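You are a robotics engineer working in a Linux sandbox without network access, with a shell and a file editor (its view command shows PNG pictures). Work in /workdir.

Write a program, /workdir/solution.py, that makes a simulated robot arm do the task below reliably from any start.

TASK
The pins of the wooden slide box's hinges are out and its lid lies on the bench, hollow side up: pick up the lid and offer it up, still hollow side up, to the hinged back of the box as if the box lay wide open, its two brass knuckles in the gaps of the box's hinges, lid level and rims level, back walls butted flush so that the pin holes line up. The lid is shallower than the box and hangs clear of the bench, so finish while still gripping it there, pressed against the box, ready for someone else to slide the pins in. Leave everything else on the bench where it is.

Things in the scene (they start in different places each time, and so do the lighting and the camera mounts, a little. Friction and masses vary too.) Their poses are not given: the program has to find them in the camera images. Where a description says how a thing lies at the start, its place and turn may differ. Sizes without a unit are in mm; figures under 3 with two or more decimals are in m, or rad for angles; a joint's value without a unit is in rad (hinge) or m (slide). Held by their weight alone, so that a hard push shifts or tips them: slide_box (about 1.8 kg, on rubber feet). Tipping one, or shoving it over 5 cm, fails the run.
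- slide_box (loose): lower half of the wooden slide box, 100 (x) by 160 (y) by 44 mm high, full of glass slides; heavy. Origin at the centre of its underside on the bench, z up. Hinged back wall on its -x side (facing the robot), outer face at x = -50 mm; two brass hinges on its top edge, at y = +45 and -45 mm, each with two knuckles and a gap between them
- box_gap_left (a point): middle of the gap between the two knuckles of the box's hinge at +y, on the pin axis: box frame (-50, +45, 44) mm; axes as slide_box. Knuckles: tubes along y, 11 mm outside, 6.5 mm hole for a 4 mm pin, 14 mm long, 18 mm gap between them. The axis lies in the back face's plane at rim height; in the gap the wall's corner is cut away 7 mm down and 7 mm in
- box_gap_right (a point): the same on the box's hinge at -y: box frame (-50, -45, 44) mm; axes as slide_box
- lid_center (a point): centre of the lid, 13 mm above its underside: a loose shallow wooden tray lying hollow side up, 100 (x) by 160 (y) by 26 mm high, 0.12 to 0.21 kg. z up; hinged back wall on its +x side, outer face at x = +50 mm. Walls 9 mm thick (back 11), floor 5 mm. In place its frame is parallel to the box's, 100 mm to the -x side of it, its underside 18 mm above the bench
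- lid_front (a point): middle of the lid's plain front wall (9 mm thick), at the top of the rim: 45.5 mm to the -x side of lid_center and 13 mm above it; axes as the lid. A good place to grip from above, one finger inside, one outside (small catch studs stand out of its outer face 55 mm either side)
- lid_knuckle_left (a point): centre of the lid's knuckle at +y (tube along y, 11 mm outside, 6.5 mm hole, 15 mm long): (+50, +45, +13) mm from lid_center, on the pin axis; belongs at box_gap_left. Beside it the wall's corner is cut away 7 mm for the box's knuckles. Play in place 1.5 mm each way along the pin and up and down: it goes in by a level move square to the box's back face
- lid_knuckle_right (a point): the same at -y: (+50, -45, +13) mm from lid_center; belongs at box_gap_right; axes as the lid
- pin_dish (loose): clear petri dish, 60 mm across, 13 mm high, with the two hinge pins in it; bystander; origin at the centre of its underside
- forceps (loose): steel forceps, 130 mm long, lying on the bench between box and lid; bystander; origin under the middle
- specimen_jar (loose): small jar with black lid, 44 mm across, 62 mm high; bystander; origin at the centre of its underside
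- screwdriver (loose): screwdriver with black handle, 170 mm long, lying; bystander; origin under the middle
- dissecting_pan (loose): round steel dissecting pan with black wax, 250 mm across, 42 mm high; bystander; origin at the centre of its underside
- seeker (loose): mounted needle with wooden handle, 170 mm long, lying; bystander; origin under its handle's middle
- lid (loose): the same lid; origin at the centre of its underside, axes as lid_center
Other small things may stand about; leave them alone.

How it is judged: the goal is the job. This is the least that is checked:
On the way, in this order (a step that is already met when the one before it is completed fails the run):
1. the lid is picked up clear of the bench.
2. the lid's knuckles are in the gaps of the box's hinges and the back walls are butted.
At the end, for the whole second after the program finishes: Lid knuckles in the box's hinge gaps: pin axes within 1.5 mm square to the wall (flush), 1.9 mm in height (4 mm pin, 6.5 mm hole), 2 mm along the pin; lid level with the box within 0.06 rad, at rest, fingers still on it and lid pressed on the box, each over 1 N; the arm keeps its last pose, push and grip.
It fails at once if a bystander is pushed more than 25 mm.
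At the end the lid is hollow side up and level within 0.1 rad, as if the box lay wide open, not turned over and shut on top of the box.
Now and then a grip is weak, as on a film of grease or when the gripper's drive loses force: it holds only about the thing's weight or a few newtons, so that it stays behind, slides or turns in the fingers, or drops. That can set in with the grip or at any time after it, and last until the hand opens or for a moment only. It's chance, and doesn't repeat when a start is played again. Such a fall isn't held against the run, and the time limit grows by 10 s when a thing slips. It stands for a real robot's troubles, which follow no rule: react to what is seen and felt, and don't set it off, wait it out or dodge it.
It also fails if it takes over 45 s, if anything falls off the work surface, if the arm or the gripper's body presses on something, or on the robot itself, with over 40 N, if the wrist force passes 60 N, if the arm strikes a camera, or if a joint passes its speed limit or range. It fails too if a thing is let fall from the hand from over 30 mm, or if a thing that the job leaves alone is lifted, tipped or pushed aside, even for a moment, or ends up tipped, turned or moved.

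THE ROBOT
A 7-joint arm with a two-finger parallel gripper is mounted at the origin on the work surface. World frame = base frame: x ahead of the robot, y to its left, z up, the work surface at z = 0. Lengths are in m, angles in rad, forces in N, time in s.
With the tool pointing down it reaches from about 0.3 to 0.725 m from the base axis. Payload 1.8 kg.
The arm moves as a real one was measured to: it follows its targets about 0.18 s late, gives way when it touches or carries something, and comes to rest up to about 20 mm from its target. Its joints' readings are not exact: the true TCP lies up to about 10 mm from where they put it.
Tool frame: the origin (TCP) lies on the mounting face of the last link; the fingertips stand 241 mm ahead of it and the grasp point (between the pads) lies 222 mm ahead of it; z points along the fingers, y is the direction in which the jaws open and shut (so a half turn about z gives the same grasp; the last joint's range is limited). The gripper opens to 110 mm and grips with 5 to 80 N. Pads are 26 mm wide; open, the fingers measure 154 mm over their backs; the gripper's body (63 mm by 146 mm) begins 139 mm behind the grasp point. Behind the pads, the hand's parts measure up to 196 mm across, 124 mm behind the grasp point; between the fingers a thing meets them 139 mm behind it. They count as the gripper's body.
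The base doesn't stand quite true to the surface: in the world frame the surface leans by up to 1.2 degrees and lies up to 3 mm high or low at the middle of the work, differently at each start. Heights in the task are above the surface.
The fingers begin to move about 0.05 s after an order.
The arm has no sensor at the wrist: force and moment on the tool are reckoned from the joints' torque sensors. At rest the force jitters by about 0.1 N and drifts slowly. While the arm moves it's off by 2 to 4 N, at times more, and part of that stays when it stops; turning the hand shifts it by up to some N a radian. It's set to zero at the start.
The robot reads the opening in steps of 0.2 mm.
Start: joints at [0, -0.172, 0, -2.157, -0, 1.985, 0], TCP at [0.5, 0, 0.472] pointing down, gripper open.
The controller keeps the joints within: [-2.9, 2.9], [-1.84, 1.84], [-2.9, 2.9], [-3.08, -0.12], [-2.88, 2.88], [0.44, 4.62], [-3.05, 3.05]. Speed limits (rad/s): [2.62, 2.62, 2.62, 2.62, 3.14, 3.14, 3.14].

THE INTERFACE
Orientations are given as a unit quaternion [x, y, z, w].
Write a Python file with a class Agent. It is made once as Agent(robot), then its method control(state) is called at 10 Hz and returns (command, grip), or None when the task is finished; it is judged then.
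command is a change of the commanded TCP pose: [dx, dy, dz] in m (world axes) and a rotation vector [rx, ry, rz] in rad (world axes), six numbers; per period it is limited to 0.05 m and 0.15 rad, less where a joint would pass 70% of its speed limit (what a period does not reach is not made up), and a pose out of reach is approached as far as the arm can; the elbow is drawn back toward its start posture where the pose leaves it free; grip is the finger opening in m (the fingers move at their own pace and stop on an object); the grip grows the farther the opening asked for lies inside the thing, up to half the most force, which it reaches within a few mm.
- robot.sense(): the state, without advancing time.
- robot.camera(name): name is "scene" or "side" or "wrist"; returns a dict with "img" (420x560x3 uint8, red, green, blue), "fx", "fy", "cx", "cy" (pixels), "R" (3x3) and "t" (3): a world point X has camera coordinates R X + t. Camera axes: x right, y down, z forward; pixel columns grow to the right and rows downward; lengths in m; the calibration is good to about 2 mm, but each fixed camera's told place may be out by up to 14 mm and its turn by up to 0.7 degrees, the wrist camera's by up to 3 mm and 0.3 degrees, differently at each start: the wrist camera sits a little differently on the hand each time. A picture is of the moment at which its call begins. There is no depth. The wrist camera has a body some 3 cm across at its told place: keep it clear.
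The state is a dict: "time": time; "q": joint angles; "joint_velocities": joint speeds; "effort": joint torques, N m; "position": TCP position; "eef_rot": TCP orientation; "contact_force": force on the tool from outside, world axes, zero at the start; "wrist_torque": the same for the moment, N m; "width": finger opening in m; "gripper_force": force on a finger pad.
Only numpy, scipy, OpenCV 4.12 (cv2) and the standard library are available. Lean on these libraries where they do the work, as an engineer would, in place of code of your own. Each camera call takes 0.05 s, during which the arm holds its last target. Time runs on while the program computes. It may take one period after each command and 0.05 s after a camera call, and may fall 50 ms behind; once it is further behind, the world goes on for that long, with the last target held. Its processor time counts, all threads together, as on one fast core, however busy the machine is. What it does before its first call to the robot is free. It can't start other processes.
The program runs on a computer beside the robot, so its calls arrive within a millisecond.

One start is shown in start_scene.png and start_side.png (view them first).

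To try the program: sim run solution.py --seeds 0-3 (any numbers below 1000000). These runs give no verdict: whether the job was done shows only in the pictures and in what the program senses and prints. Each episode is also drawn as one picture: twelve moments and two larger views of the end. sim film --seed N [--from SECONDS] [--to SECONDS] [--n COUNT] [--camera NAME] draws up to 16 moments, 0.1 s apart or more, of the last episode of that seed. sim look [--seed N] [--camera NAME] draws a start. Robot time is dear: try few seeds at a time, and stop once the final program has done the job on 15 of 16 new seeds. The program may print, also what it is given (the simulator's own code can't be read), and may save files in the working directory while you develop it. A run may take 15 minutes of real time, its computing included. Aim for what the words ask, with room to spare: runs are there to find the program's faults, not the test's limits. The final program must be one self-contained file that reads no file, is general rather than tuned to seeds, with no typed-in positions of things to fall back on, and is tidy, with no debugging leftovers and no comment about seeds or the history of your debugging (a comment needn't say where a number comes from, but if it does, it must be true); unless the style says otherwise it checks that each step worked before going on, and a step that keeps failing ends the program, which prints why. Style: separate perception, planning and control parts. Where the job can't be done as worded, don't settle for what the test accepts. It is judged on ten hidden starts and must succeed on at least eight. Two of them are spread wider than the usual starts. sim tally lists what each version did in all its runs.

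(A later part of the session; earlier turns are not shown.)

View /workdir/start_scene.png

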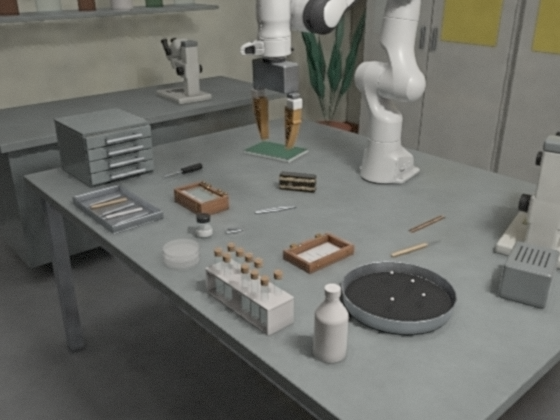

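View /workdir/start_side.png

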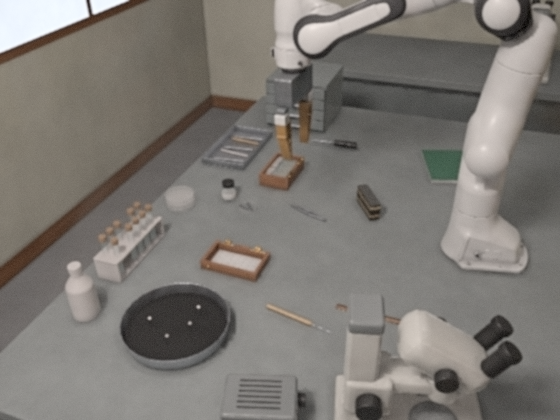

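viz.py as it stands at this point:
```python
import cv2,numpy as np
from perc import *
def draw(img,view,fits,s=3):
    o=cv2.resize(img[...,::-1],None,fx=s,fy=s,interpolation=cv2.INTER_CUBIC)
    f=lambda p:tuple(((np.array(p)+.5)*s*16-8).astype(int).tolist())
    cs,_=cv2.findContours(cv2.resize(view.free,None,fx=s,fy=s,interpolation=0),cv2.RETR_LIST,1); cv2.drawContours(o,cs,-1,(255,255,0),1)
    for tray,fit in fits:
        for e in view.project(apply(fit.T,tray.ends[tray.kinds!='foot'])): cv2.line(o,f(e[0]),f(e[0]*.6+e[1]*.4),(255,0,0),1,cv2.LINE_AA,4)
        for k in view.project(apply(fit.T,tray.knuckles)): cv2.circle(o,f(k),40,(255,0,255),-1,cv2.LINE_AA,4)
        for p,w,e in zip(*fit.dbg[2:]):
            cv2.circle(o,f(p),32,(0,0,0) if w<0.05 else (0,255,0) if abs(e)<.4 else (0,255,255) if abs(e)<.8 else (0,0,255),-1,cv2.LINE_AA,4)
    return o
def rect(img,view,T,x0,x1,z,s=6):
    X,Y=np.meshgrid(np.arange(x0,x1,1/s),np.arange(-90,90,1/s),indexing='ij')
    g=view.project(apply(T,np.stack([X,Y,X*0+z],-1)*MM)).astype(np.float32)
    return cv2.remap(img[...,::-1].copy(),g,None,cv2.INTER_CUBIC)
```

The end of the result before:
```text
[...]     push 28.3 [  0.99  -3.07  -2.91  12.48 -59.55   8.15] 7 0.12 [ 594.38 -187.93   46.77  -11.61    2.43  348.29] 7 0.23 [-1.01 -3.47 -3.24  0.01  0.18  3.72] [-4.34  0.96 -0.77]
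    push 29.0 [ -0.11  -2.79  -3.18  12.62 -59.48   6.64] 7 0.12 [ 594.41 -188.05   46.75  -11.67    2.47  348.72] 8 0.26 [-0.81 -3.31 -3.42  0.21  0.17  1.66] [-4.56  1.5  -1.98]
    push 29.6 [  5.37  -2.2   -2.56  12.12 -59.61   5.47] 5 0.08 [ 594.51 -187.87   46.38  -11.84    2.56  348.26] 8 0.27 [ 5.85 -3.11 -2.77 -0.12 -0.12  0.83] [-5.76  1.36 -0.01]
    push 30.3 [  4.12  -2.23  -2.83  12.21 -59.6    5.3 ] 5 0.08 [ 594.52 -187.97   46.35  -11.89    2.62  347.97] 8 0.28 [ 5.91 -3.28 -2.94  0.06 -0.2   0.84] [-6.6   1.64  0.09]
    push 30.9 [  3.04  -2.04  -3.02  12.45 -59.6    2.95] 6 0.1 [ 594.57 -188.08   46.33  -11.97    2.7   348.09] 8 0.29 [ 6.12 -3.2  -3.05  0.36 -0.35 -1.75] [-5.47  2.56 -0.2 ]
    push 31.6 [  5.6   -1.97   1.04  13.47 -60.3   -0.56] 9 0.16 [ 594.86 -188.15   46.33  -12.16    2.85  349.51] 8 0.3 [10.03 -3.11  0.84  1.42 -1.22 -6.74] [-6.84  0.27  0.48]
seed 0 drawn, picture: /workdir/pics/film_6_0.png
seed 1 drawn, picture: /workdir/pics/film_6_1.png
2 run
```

```bash
cd /workdir; cat >> viz.py <<'E'
import pickle,glob
np.set_printoptions(precision=2,suppress=True,linewidth=220)
def load(f):
    f=open(f,'rb'); o=[]
    while True:
        try: o.append(pickle.load(f))
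        except EOFError: return o
HAND=pose((0,0,0.241),(np.pi,0,0))
E
cat > a5.py <<'E'
from viz import *
D=[load(f) for f in sorted(glob.glob('d/p2*'))]
def show(r):
    tag,st,c,L,B,tr=r; v=View(c,st); fits=[]
    if L is not None: fits.append((LID,fit_pose(v,LID,L,spread(.002,.002,.004,.01),(2.5,))))
    if B is not None: fits.append((BOX,fit_pose(v,BOX,B,spread(.002,.002,.004,.01),(2.5,),other=None if L is None else (LID,L))))
    return draw(c['img'],v,fits)
cv2.imwrite('z.png',np.vstack([np.hstack([show(D[0][4])[150:,700:],show(D[0][9])[150:,700:]]),np.hstack([show(D[1][0])[150:1000,300:1280],show(D[1][5])[150:1000,100:1080]])]))
cv2.imwrite('m.png',np.vstack([np.hstack([D[k][i][2]['img'][...,::-1] for i in I]) for k,I in ((0,(0,7,18)),(1,(6,7,9)))]))
for i in (3,4,10):
  for st,c,e in D[0][i][5]: print(round(st['time'],2),None if e is None else e*1e3,c[0]*1e3)
for i in (5,6,7):
  for st,c,e in D[1][i][5][:25]: print(round(st['time'],2),st['width'],round(st['gripper_force'],1),st['position'],st['contact_force'])
E
python3 a5.py
```

View /workdir/z.png

View /workdir/m.png

```text
7.58 [  2.15   0.68 -30.33   0.25   1.44   1.83] [  1.45   0.3  -18.12   0.15   0.74   1.08]
7.73 [  2.28   0.51 -30.2    0.5    1.24   1.7 ] [ 0.8   0.07 -8.87  0.22  0.35  0.47]
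7.83 [  4.03   1.26 -28.19   2.15  -2.58   1.37] [ 1.29  0.34 -8.04  1.14 -1.9   0.33]
7.93 [  7.91   2.66 -21.54   5.27 -12.84   0.81] [ 1.95  0.63 -5.58  2.52 -6.86  0.14]
8.03 [  9.43   3.15 -12.3    6.25 -18.15   0.23] [ 1.68  0.58 -2.02  2.18 -6.95 -0.04]
8.13 [  8.26   2.66  -2.89   5.03 -17.16  -0.22] [ 1.07  0.4   1.17  1.23 -4.99 -0.16]
8.23 [  6.23   1.85   4.55   3.06 -13.08  -0.47] [ 0.78  0.28  2.99  0.53 -3.22 -0.2 ]
8.33 [ 4.52  1.17  8.31  1.55 -8.89 -0.52] [ 0.67  0.2   3.32  0.23 -2.08 -0.17]
8.43 [ 3.09  0.66  8.15  0.62 -5.26 -0.41] [ 0.5   0.11  2.42  0.05 -1.02 -0.1 ]
8.53 [ 0.68 -0.12  6.09 -0.61 -0.67 -0.19] [-0.15 -0.11  1.45 -0.48  0.81 -0.01]
8.63 [-2.27 -0.97  3.54 -2.08  4.93  0.01] [-0.73 -0.27  0.61 -1.03  2.91  0.04]
8.73 [-4.54 -1.53  1.6  -3.14  9.22  0.14] [-1.01 -0.31  0.16 -1.24  3.91  0.07]
8.83 [-5.55 -1.69  0.75 -3.49 11.11  0.18] [-1.03 -0.28  0.15 -1.19  3.92  0.06]
8.93 [-5.62 -1.56  0.74 -3.29 11.18  0.17] [-0.94 -0.23  0.31 -1.01  3.59  0.05]
9.03 [-5.63 -1.43  0.77 -3.07 11.16  0.13] [-0.97 -0.22  0.28 -0.97  3.69  0.04]
9.13 [-5.61 -1.37  0.82 -2.92 11.09  0.1 ] [-0.98 -0.22  0.28 -0.95  3.68  0.03]
9.23 [-5.59 -1.37  0.85 -2.86 11.03  0.08] [-0.97 -0.23  0.3  -0.94  3.64  0.02]
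9.33 [-5.11 -1.28  0.87 -2.48  9.69  0.05] [-0.88 -0.22  0.3  -0.72  2.85  0.01]
9.43 [-4.03 -1.02  0.73 -1.62  6.7   0.03] [-0.71 -0.19  0.2  -0.32  1.47  0.01]
9.53 [-2.92 -0.74  0.33 -0.77  3.66  0.  ] [-0.59 -0.17  0.01 -0.07  0.54 -0.  ]
9.63 [-2.12 -0.53 -0.2  -0.18  1.52 -0.02] [-0.52 -0.15 -0.19  0.05  0.11 -0.01]
9.73 [-1.6  -0.4  -0.63  0.06  0.52 -0.03] [-0.43 -0.12 -0.3   0.04  0.03 -0.01]
9.83 None [0. 0. 0. 0. 0. 0.]
9.93 [ -0.55   0.74 -20.92   0.56  -1.57   5.6 ] [ -0.48   0.38 -12.5    0.33  -0.95   3.36]
10.08 [ -0.03   0.89 -20.65   0.83  -2.39   5.53] [-0.11  0.22 -6.    0.33 -0.95  1.61]
10.18 [  2.15   1.33 -18.79   1.94  -6.49   4.18] [ 0.52  0.32 -5.2   0.92 -3.18  0.88]
10.28 [  7.02   2.35 -14.6    4.47 -15.67   2.25] [ 1.74  0.53 -3.88  2.12 -7.49  0.32]
10.38 [ 10.41   2.88  -9.88   5.94 -21.19   0.69] [ 2.18  0.51 -2.27  2.25 -8.07 -0.06]
10.48 [ 10.19   2.47  -5.26   5.15 -18.97  -0.33] [ 1.81  0.33 -0.7   1.38 -5.28 -0.3 ]
10.58 [  7.84   1.68  -1.2    3.21 -12.79  -0.78] [ 1.31  0.22  0.45  0.56 -2.6  -0.32]
10.68 [ 5.63  1.15  1.89  1.49 -6.96 -0.8 ] [ 1.14  0.25  1.22  0.14 -1.1  -0.24]
10.78 [ 4.22  1.02  3.41  0.55 -3.28 -0.55] [ 1.06  0.33  1.36  0.04 -0.47 -0.11]
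10.88 [ 3.4   1.04  3.28  0.18 -1.35 -0.22] [ 0.96  0.36  0.96  0.02 -0.15  0.  ]
10.98 [ 1.93  0.78  2.09 -0.41  1.36  0.07] [ 0.54  0.25  0.37 -0.28  1.07  0.08]
11.08 None [0. 0. 0. 0. 0. 0.]
21.13 [11.3   3.27 -0.16 -1.3  -3.59  5.64] [ 6.29  2.16 -0.01 -0.77 -2.12  3.36]
21.28 [11.61  3.06  0.06 -1.54 -4.12  5.6 ] [ 3.14  1.    0.07 -0.53 -1.38  1.64]
21.38 [11.18  2.07  0.07 -1.8  -3.96  4.61] [ 3.    0.51  0.03 -0.63 -1.16  1.13]
21.48 [ 9.91 -0.27 -0.04 -2.2  -3.24  2.74] [ 2.8  -0.45 -0.04 -0.83 -0.89  0.47]
21.58 [ 7.69 -2.34 -0.8  -1.89 -1.    0.86] [ 2.13 -1.08 -0.47 -0.53  0.22 -0.09]
21.68 [ 4.94 -3.21 -2.19 -0.72  2.6  -0.48] [ 1.41 -1.2  -1.09  0.08  1.74 -0.42]
21.78 [ 2.4  -2.87 -3.8   0.93  6.46 -1.19] [ 0.99 -0.97 -1.64  0.7   2.99 -0.5 ]
21.88 [ 0.53 -1.96 -4.82  2.34  9.1  -1.38] [ 0.67 -0.68 -1.81  1.06  3.51 -0.46]
21.98 [-0.58 -1.08 -4.56  2.95  9.42 -1.12] [ 0.35 -0.43 -1.39  1.06  3.04 -0.29]
22.08 [-0.91 -0.3  -3.05  2.74  7.48 -0.46] [ 0.14 -0.14 -0.62  0.81  1.92  0.01]
22.18 [-0.74  0.3  -0.94  2.02  4.29  0.32] [-0.02  0.1   0.18  0.48  0.65  0.29]
22.28 [-0.43  0.66  0.98  1.14  1.06  0.94] [-0.15  0.24  0.73  0.18 -0.34  0.44]
22.38 [-0.25  0.82  2.11  0.52 -1.21  1.24] [-0.26  0.28  0.9   0.05 -0.82  0.45]
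22.48 [-0.27  0.77  2.26  0.2  -2.14  1.16] [-0.31  0.23  0.73  0.02 -0.82  0.35]
22.58 [-0.61  0.66  1.91  0.13 -2.15  0.81] [-0.45  0.18  0.53  0.04 -0.65  0.18]
22.68 [-1.05  0.56  1.58  0.14 -1.79  0.43] [-0.57  0.15  0.46  0.06 -0.49  0.06]
22.78 [-1.32  0.48  1.42  0.13 -1.45  0.19] [-0.58  0.14  0.46  0.04 -0.41  0.02]
22.88 [-1.34  0.44  1.42  0.02 -1.41  0.17] [-0.55  0.15  0.49 -0.02 -0.48  0.07]
22.98 [-1.31  0.5   1.42 -0.08 -1.4   0.34] [-0.53  0.19  0.48 -0.05 -0.47  0.16]
23.08 [-1.27  0.56  1.43 -0.18 -1.38  0.54] [-0.53  0.23  0.48 -0.08 -0.45  0.23]
23.18 [-1.25  0.62  1.43 -0.26 -1.34  0.7 ] [-0.52  0.24  0.48 -0.11 -0.44  0.26]
23.28 [-1.25  0.62  1.44 -0.36 -1.3   0.76] [-0.52  0.24  0.48 -0.14 -0.42  0.26]
23.38 [-1.26  0.57  1.44 -0.46 -1.28  0.72] [-0.53  0.22  0.48 -0.17 -0.42  0.22]
23.48 [-1.29  0.49  1.45 -0.55 -1.25  0.62] [-0.53  0.19  0.49 -0.2  -0.41  0.18]
23.58 [-1.32  0.43  1.43 -0.63 -1.21  0.52] [-0.54  0.18  0.47 -0.22 -0.39  0.15]
23.68 [-1.33  0.41  1.24 -0.6  -1.16  0.38] [-0.53  0.18  0.37 -0.19 -0.37  0.1 ]
23.78 [-1.34  0.45  0.8  -0.46 -0.99  0.26] [-0.52  0.19  0.16 -0.11 -0.29  0.06]
23.88 [-1.36  0.53  0.2  -0.25 -0.71  0.18] [-0.5   0.2  -0.07 -0.03 -0.16  0.04]
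23.98 [-1.41  0.62 -0.4  -0.04 -0.36  0.13] [-0.49  0.22 -0.26  0.03 -0.04  0.03]
24.08 [-1.45  0.68 -0.82  0.12 -0.1   0.07] [-0.48  0.22 -0.35  0.07  0.02  0.01]
24.18 [-1.46  0.7  -0.98  0.18 -0.   -0.02] [-0.48  0.22 -0.34  0.07  0.01 -0.03]
24.28 [-1.39  0.68 -0.92  0.13 -0.13 -0.11] [-0.46  0.21 -0.28  0.03 -0.08 -0.06]
24.38 [-1.05  0.52 -0.68 -0.11 -0.71 -0.21] [-0.35  0.16 -0.16 -0.1  -0.39 -0.09]
24.48 None [0. 0. 0. 0. 0. 0.]
10.82 0.034068 0.0 [ 0.57 -0.16  0.26] [-7.51 -1.27  1.1 ]
10.97 0.024883 0.0 [ 0.57 -0.16  0.26] [-7.37 -0.54  0.46]
11.07 0.00668 40.0 [ 0.57 -0.16  0.26] [-7.74 -0.93  0.3 ]
11.17 0.00668 40.0 [ 0.57 -0.16  0.26] [-8.46 -1.52 -0.61]
11.27 0.00668 40.0 [ 0.57 -0.16  0.26] [-8.61 -1.47 -0.57]
11.42 0.00668 40.0 [ 0.57 -0.16  0.26] [-7.88 -1.92 -1.83]
11.52 0.00668 40.0 [ 0.57 -0.15  0.26] [-6.93 -0.99 -4.82]
11.62 0.00668 40.0 [ 0.57 -0.15  0.27] [-8.09 -0.64 -4.81]
11.72 0.00668 40.0 [ 0.57 -0.15  0.3 ] [-5.67 -0.71 -3.48]
11.82 0.00668 40.0 [ 0.57 -0.15  0.32] [-7.49 -0.05 -2.1 ]
11.92 0.00668 40.0 [ 0.57 -0.15  0.34] [-5.83  0.66 -0.4 ]
12.02 0.00668 40.0 [ 0.57 -0.15  0.35] [-8.58 -3.54 -2.01]
12.12 0.00668 40.0 [ 0.57 -0.15  0.35] [-6.09 -0.81 -1.23]
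12.22 0.00668 40.0 [ 0.57 -0.15  0.35] [-8.2  -0.85 -1.58]
12.32 0.00668 40.0 [ 0.57 -0.15  0.34] [-7.17  0.64 -1.98]
12.42 0.00668 40.0 [ 0.57 -0.15  0.33] [-9.07 -1.12 -4.11]
12.52 0.00668 40.0 [ 0.57 -0.15  0.32] [-6.19 -0.54 -3.47]
12.62 0.00668 40.0 [ 0.57 -0.15  0.32] [-7.79 -0.64 -3.09]
12.72 0.00668 40.0 [ 0.57 -0.15  0.32] [-7.19 -0.08 -3.13]
12.82 0.00668 40.0 [ 0.57 -0.16  0.32] [-6.4   0.11 -2.87]
12.92 0.00668 40.0 [ 0.57 -0.16  0.33] [-8.03 -2.56 -2.55]
13.07 0.00668 40.0 [ 0.57 -0.16  0.33] [-6.23 -1.69 -1.91]
13.17 0.00668 40.0 [ 0.57 -0.15  0.33] [-9.69 -3.53 -2.12]
13.27 0.00668 40.0 [ 0.57 -0.14  0.33] [-7.11 -5.23 -2.99]
13.37 0.00668 40.0 [ 0.57 -0.11  0.33] [-7.39 -2.58 -2.65]
13.47 0.00668 40.0 [ 0.56 -0.09  0.33] [-8.72 -2.9  -2.92]
13.57 0.00668 40.0 [ 0.56 -0.06  0.33] [-8.84 -3.51 -1.66]
13.67 0.00668 40.0 [ 0.55 -0.03  0.34] [-7.45  0.29 -1.12]
13.77 0.00668 40.0 [ 0.54 -0.01  0.34] [-8.76 -2.67 -3.74]
13.87 0.00668 40.0 [0.53 0.01 0.34] [-11.36  -1.01  -2.56]
13.97 0.00668 40.0 [0.52 0.04 0.34] [-9.61 -2.69 -1.42]
14.07 0.00668 40.0 [0.52 0.06 0.34] [-9.79 -5.06 -2.49]
14.17 0.00668 40.0 [0.51 0.08 0.34] [-9.1  -4.88 -0.06]
14.27 0.00668 40.0 [0.5  0.11 0.34] [-10.67  -4.72  -3.14]
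14.37 0.00668 40.0 [0.5  0.13 0.34] [-10.19  -4.29  -2.12]
14.47 0.00668 40.0 [0.49 0.15 0.34] [-9.33 -3.74 -1.46]
14.57 0.00668 40.0 [0.48 0.17 0.34] [-11.08  -3.79  -2.43]
14.67 0.00668 40.0 [0.48 0.18 0.34] [-9.85 -0.93 -2.18]
14.77 0.00668 40.0 [0.48 0.18 0.34] [-10.95  -3.    -2.32]
14.87 0.00668 40.0 [0.48 0.18 0.34] [-10.57  -4.8   -1.95]
14.97 0.00668 40.0 [0.48 0.17 0.34] [-11.05  -3.87  -1.98]
```

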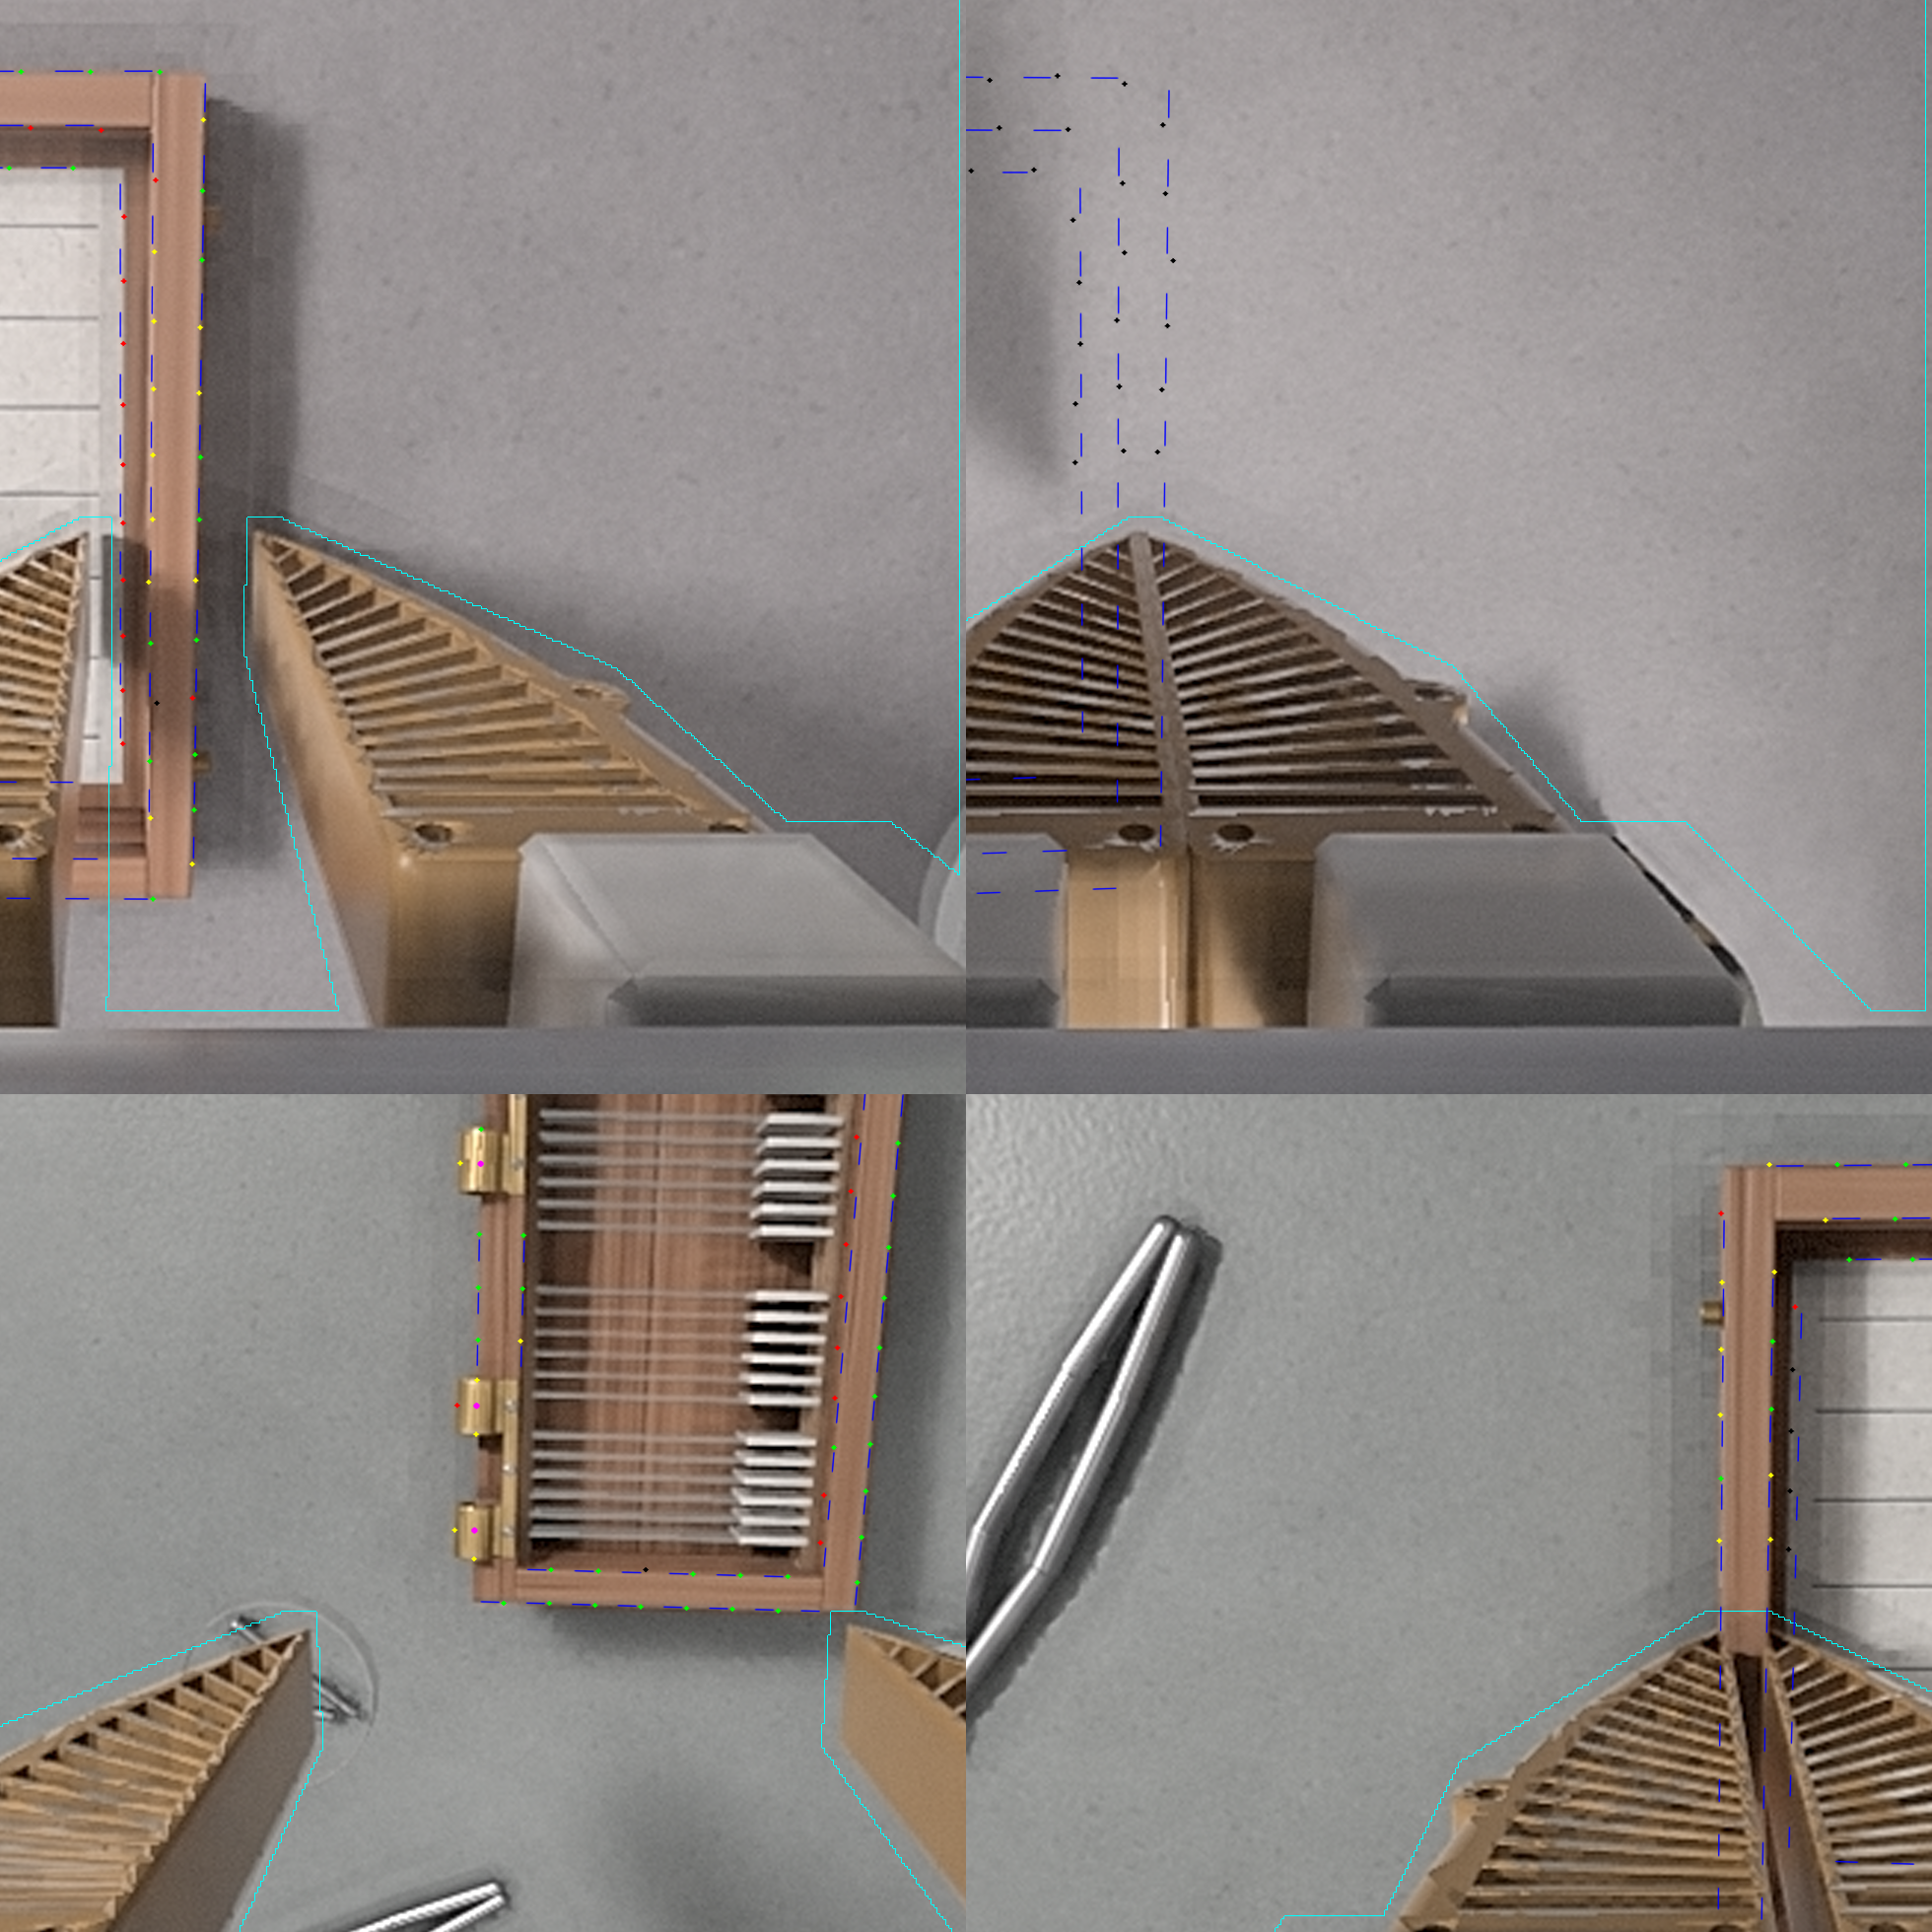

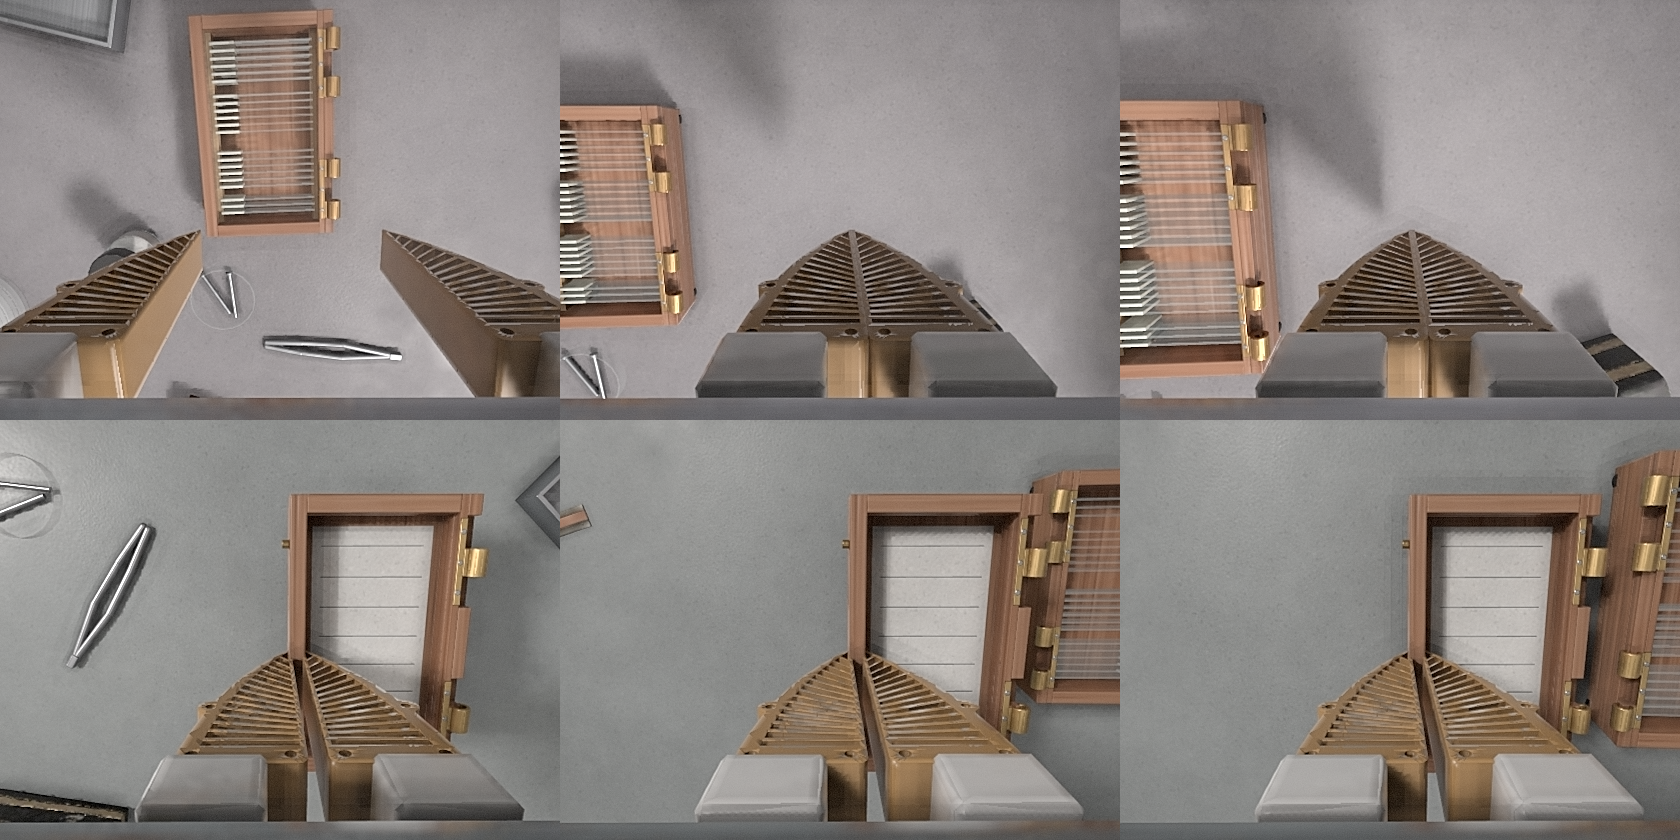

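```bash
cd /workdir; cat > a6.py <<'E'
from viz import *
DH=[(0,.333,0),(0,0,-1),(0,.316,1),(.0825,0,1),(-.0825,.384,-1),(0,0,1),(.088,.107,1)]
def fk(q):
    T=np.eye(4); F=[]
    for (a,d,al),th in zip(DH,q):
        T=T@pose((a,0,0),(al*np.pi/2,0,0))@pose((0,0,d),(0,0,th)); F.append(T)
    return T,np.array([np.r_[np.cross(f[:3,2],T[:3,3]-f[:3,3]),f[:3,2]] for f in F]).T
def traces():
    for f in sorted(glob.glob('d/probe*')): yield pickle.load(open(f,'rb'))[1]
    for f in sorted(glob.glob('d/p2*')): yield [t for r in load(f) for t in r[5]]
if __name__=='__main__':
  img=np.full((1400,1800,3),255,np.uint8)
  for k,tr in enumerate(traces()):
    T=tool_pose(tr[0][0]); print(to_six(inv(T)@fk(tr[0][0]['q'])[0]))
    E=[];V=[];t=[]
    for st,c,*_ in tr:
        M,J=fk(st['q']); M=tool_pose(st)
        e=np.r_[T[:3,3]-M[:3,3],Rotation.from_matrix(T[:3,:3]@M[:3,:3].T).as_rotvec()]
        E.append(np.linalg.pinv(J)@e); V.append(st['joint_velocities']); t.append(st['time'])
        if c:
            T=T.copy(); T[:3,3]+=c[0][:3]; T[:3,:3]=Rotation.from_rotvec(c[0][3:]).as_matrix()@T[:3,:3]
    E=np.array(E);V=np.array(V)
    for j in range(7):
        o=np.array([k*450+225,j*200+100]); cv2.line(img,tuple(o-[220,0]),tuple(o+[220,0]),(200,200,200)); 
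        for m in range(-4,5): cv2.line(img,tuple(o+[m*50,-95]),tuple(o+[m*50,95]),(200,200,200) if m else (0,0,0))
        P=np.c_[np.clip(E[:,j]*5000,-220,220),np.clip(-V[:,j]*900,-95,95)]+o
        cv2.polylines(img,[P.astype(np.int32)],False,(255,180,180))
        for p in P: cv2.circle(img,tuple(p.astype(int)),2,(0,0,200),-1)
  cv2.imwrite('z.png',img)
E
python3 a6.py
cat > a7.py <<'E'
from viz import *
D=[load(f) for f in sorted(glob.glob('d/p2*'))]
o=[]
for k,i in((0,1),(1,1),(0,2),(1,2)):
    tag,st,c,L,B,tr=D[k][i]; v=View(c,st); r=rect(c['img'],v,L,-110,10,0,5)
    for x in (-100,-91,-11,-7,0): cv2.line(r,(0,(x+110)*5),(900,(x+110)*5),(255,255,0)) if k else 0
    for y in (-80,-71,71,80,-52.5,-37.5,37.5,52.5): cv2.line(r,(int((y+90)*5),0),(int((y+90)*5),600),(255,255,0)) if k else 0
    o.append(r)
for k in (0,1):
    tag,st,c,L,B,tr=D[k][0]; v=View(c,st); r=rect(c['img'],v,B,-10,110,0,5); o.append(r)
    for x in (100,91,11,7,0): cv2.line(r,(0,(x+10)*5),(900,(x+10)*5),(255,255,0)) if k else 0
    for y in (-80,-71,71,80,-68,-54,-36,-22,22,36,54,68): cv2.line(r,(int((y+90)*5),0),(int((y+90)*5),600),(255,255,0)) if k else 0
cv2.imwrite('m.png',np.vstack([np.hstack(o[i:i+2]) for i in (0,2,4)]))
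E
python3 a7.py
```

View /workdir/z.png

View /workdir/m.png

```text
[-0.  0.  0. -0. -0.  0.]
[-0.  0.  0. -0. -0.  0.]
[-0.  0.  0. -0. -0.  0.]
[-0.  0.  0. -0. -0.  0.]
```

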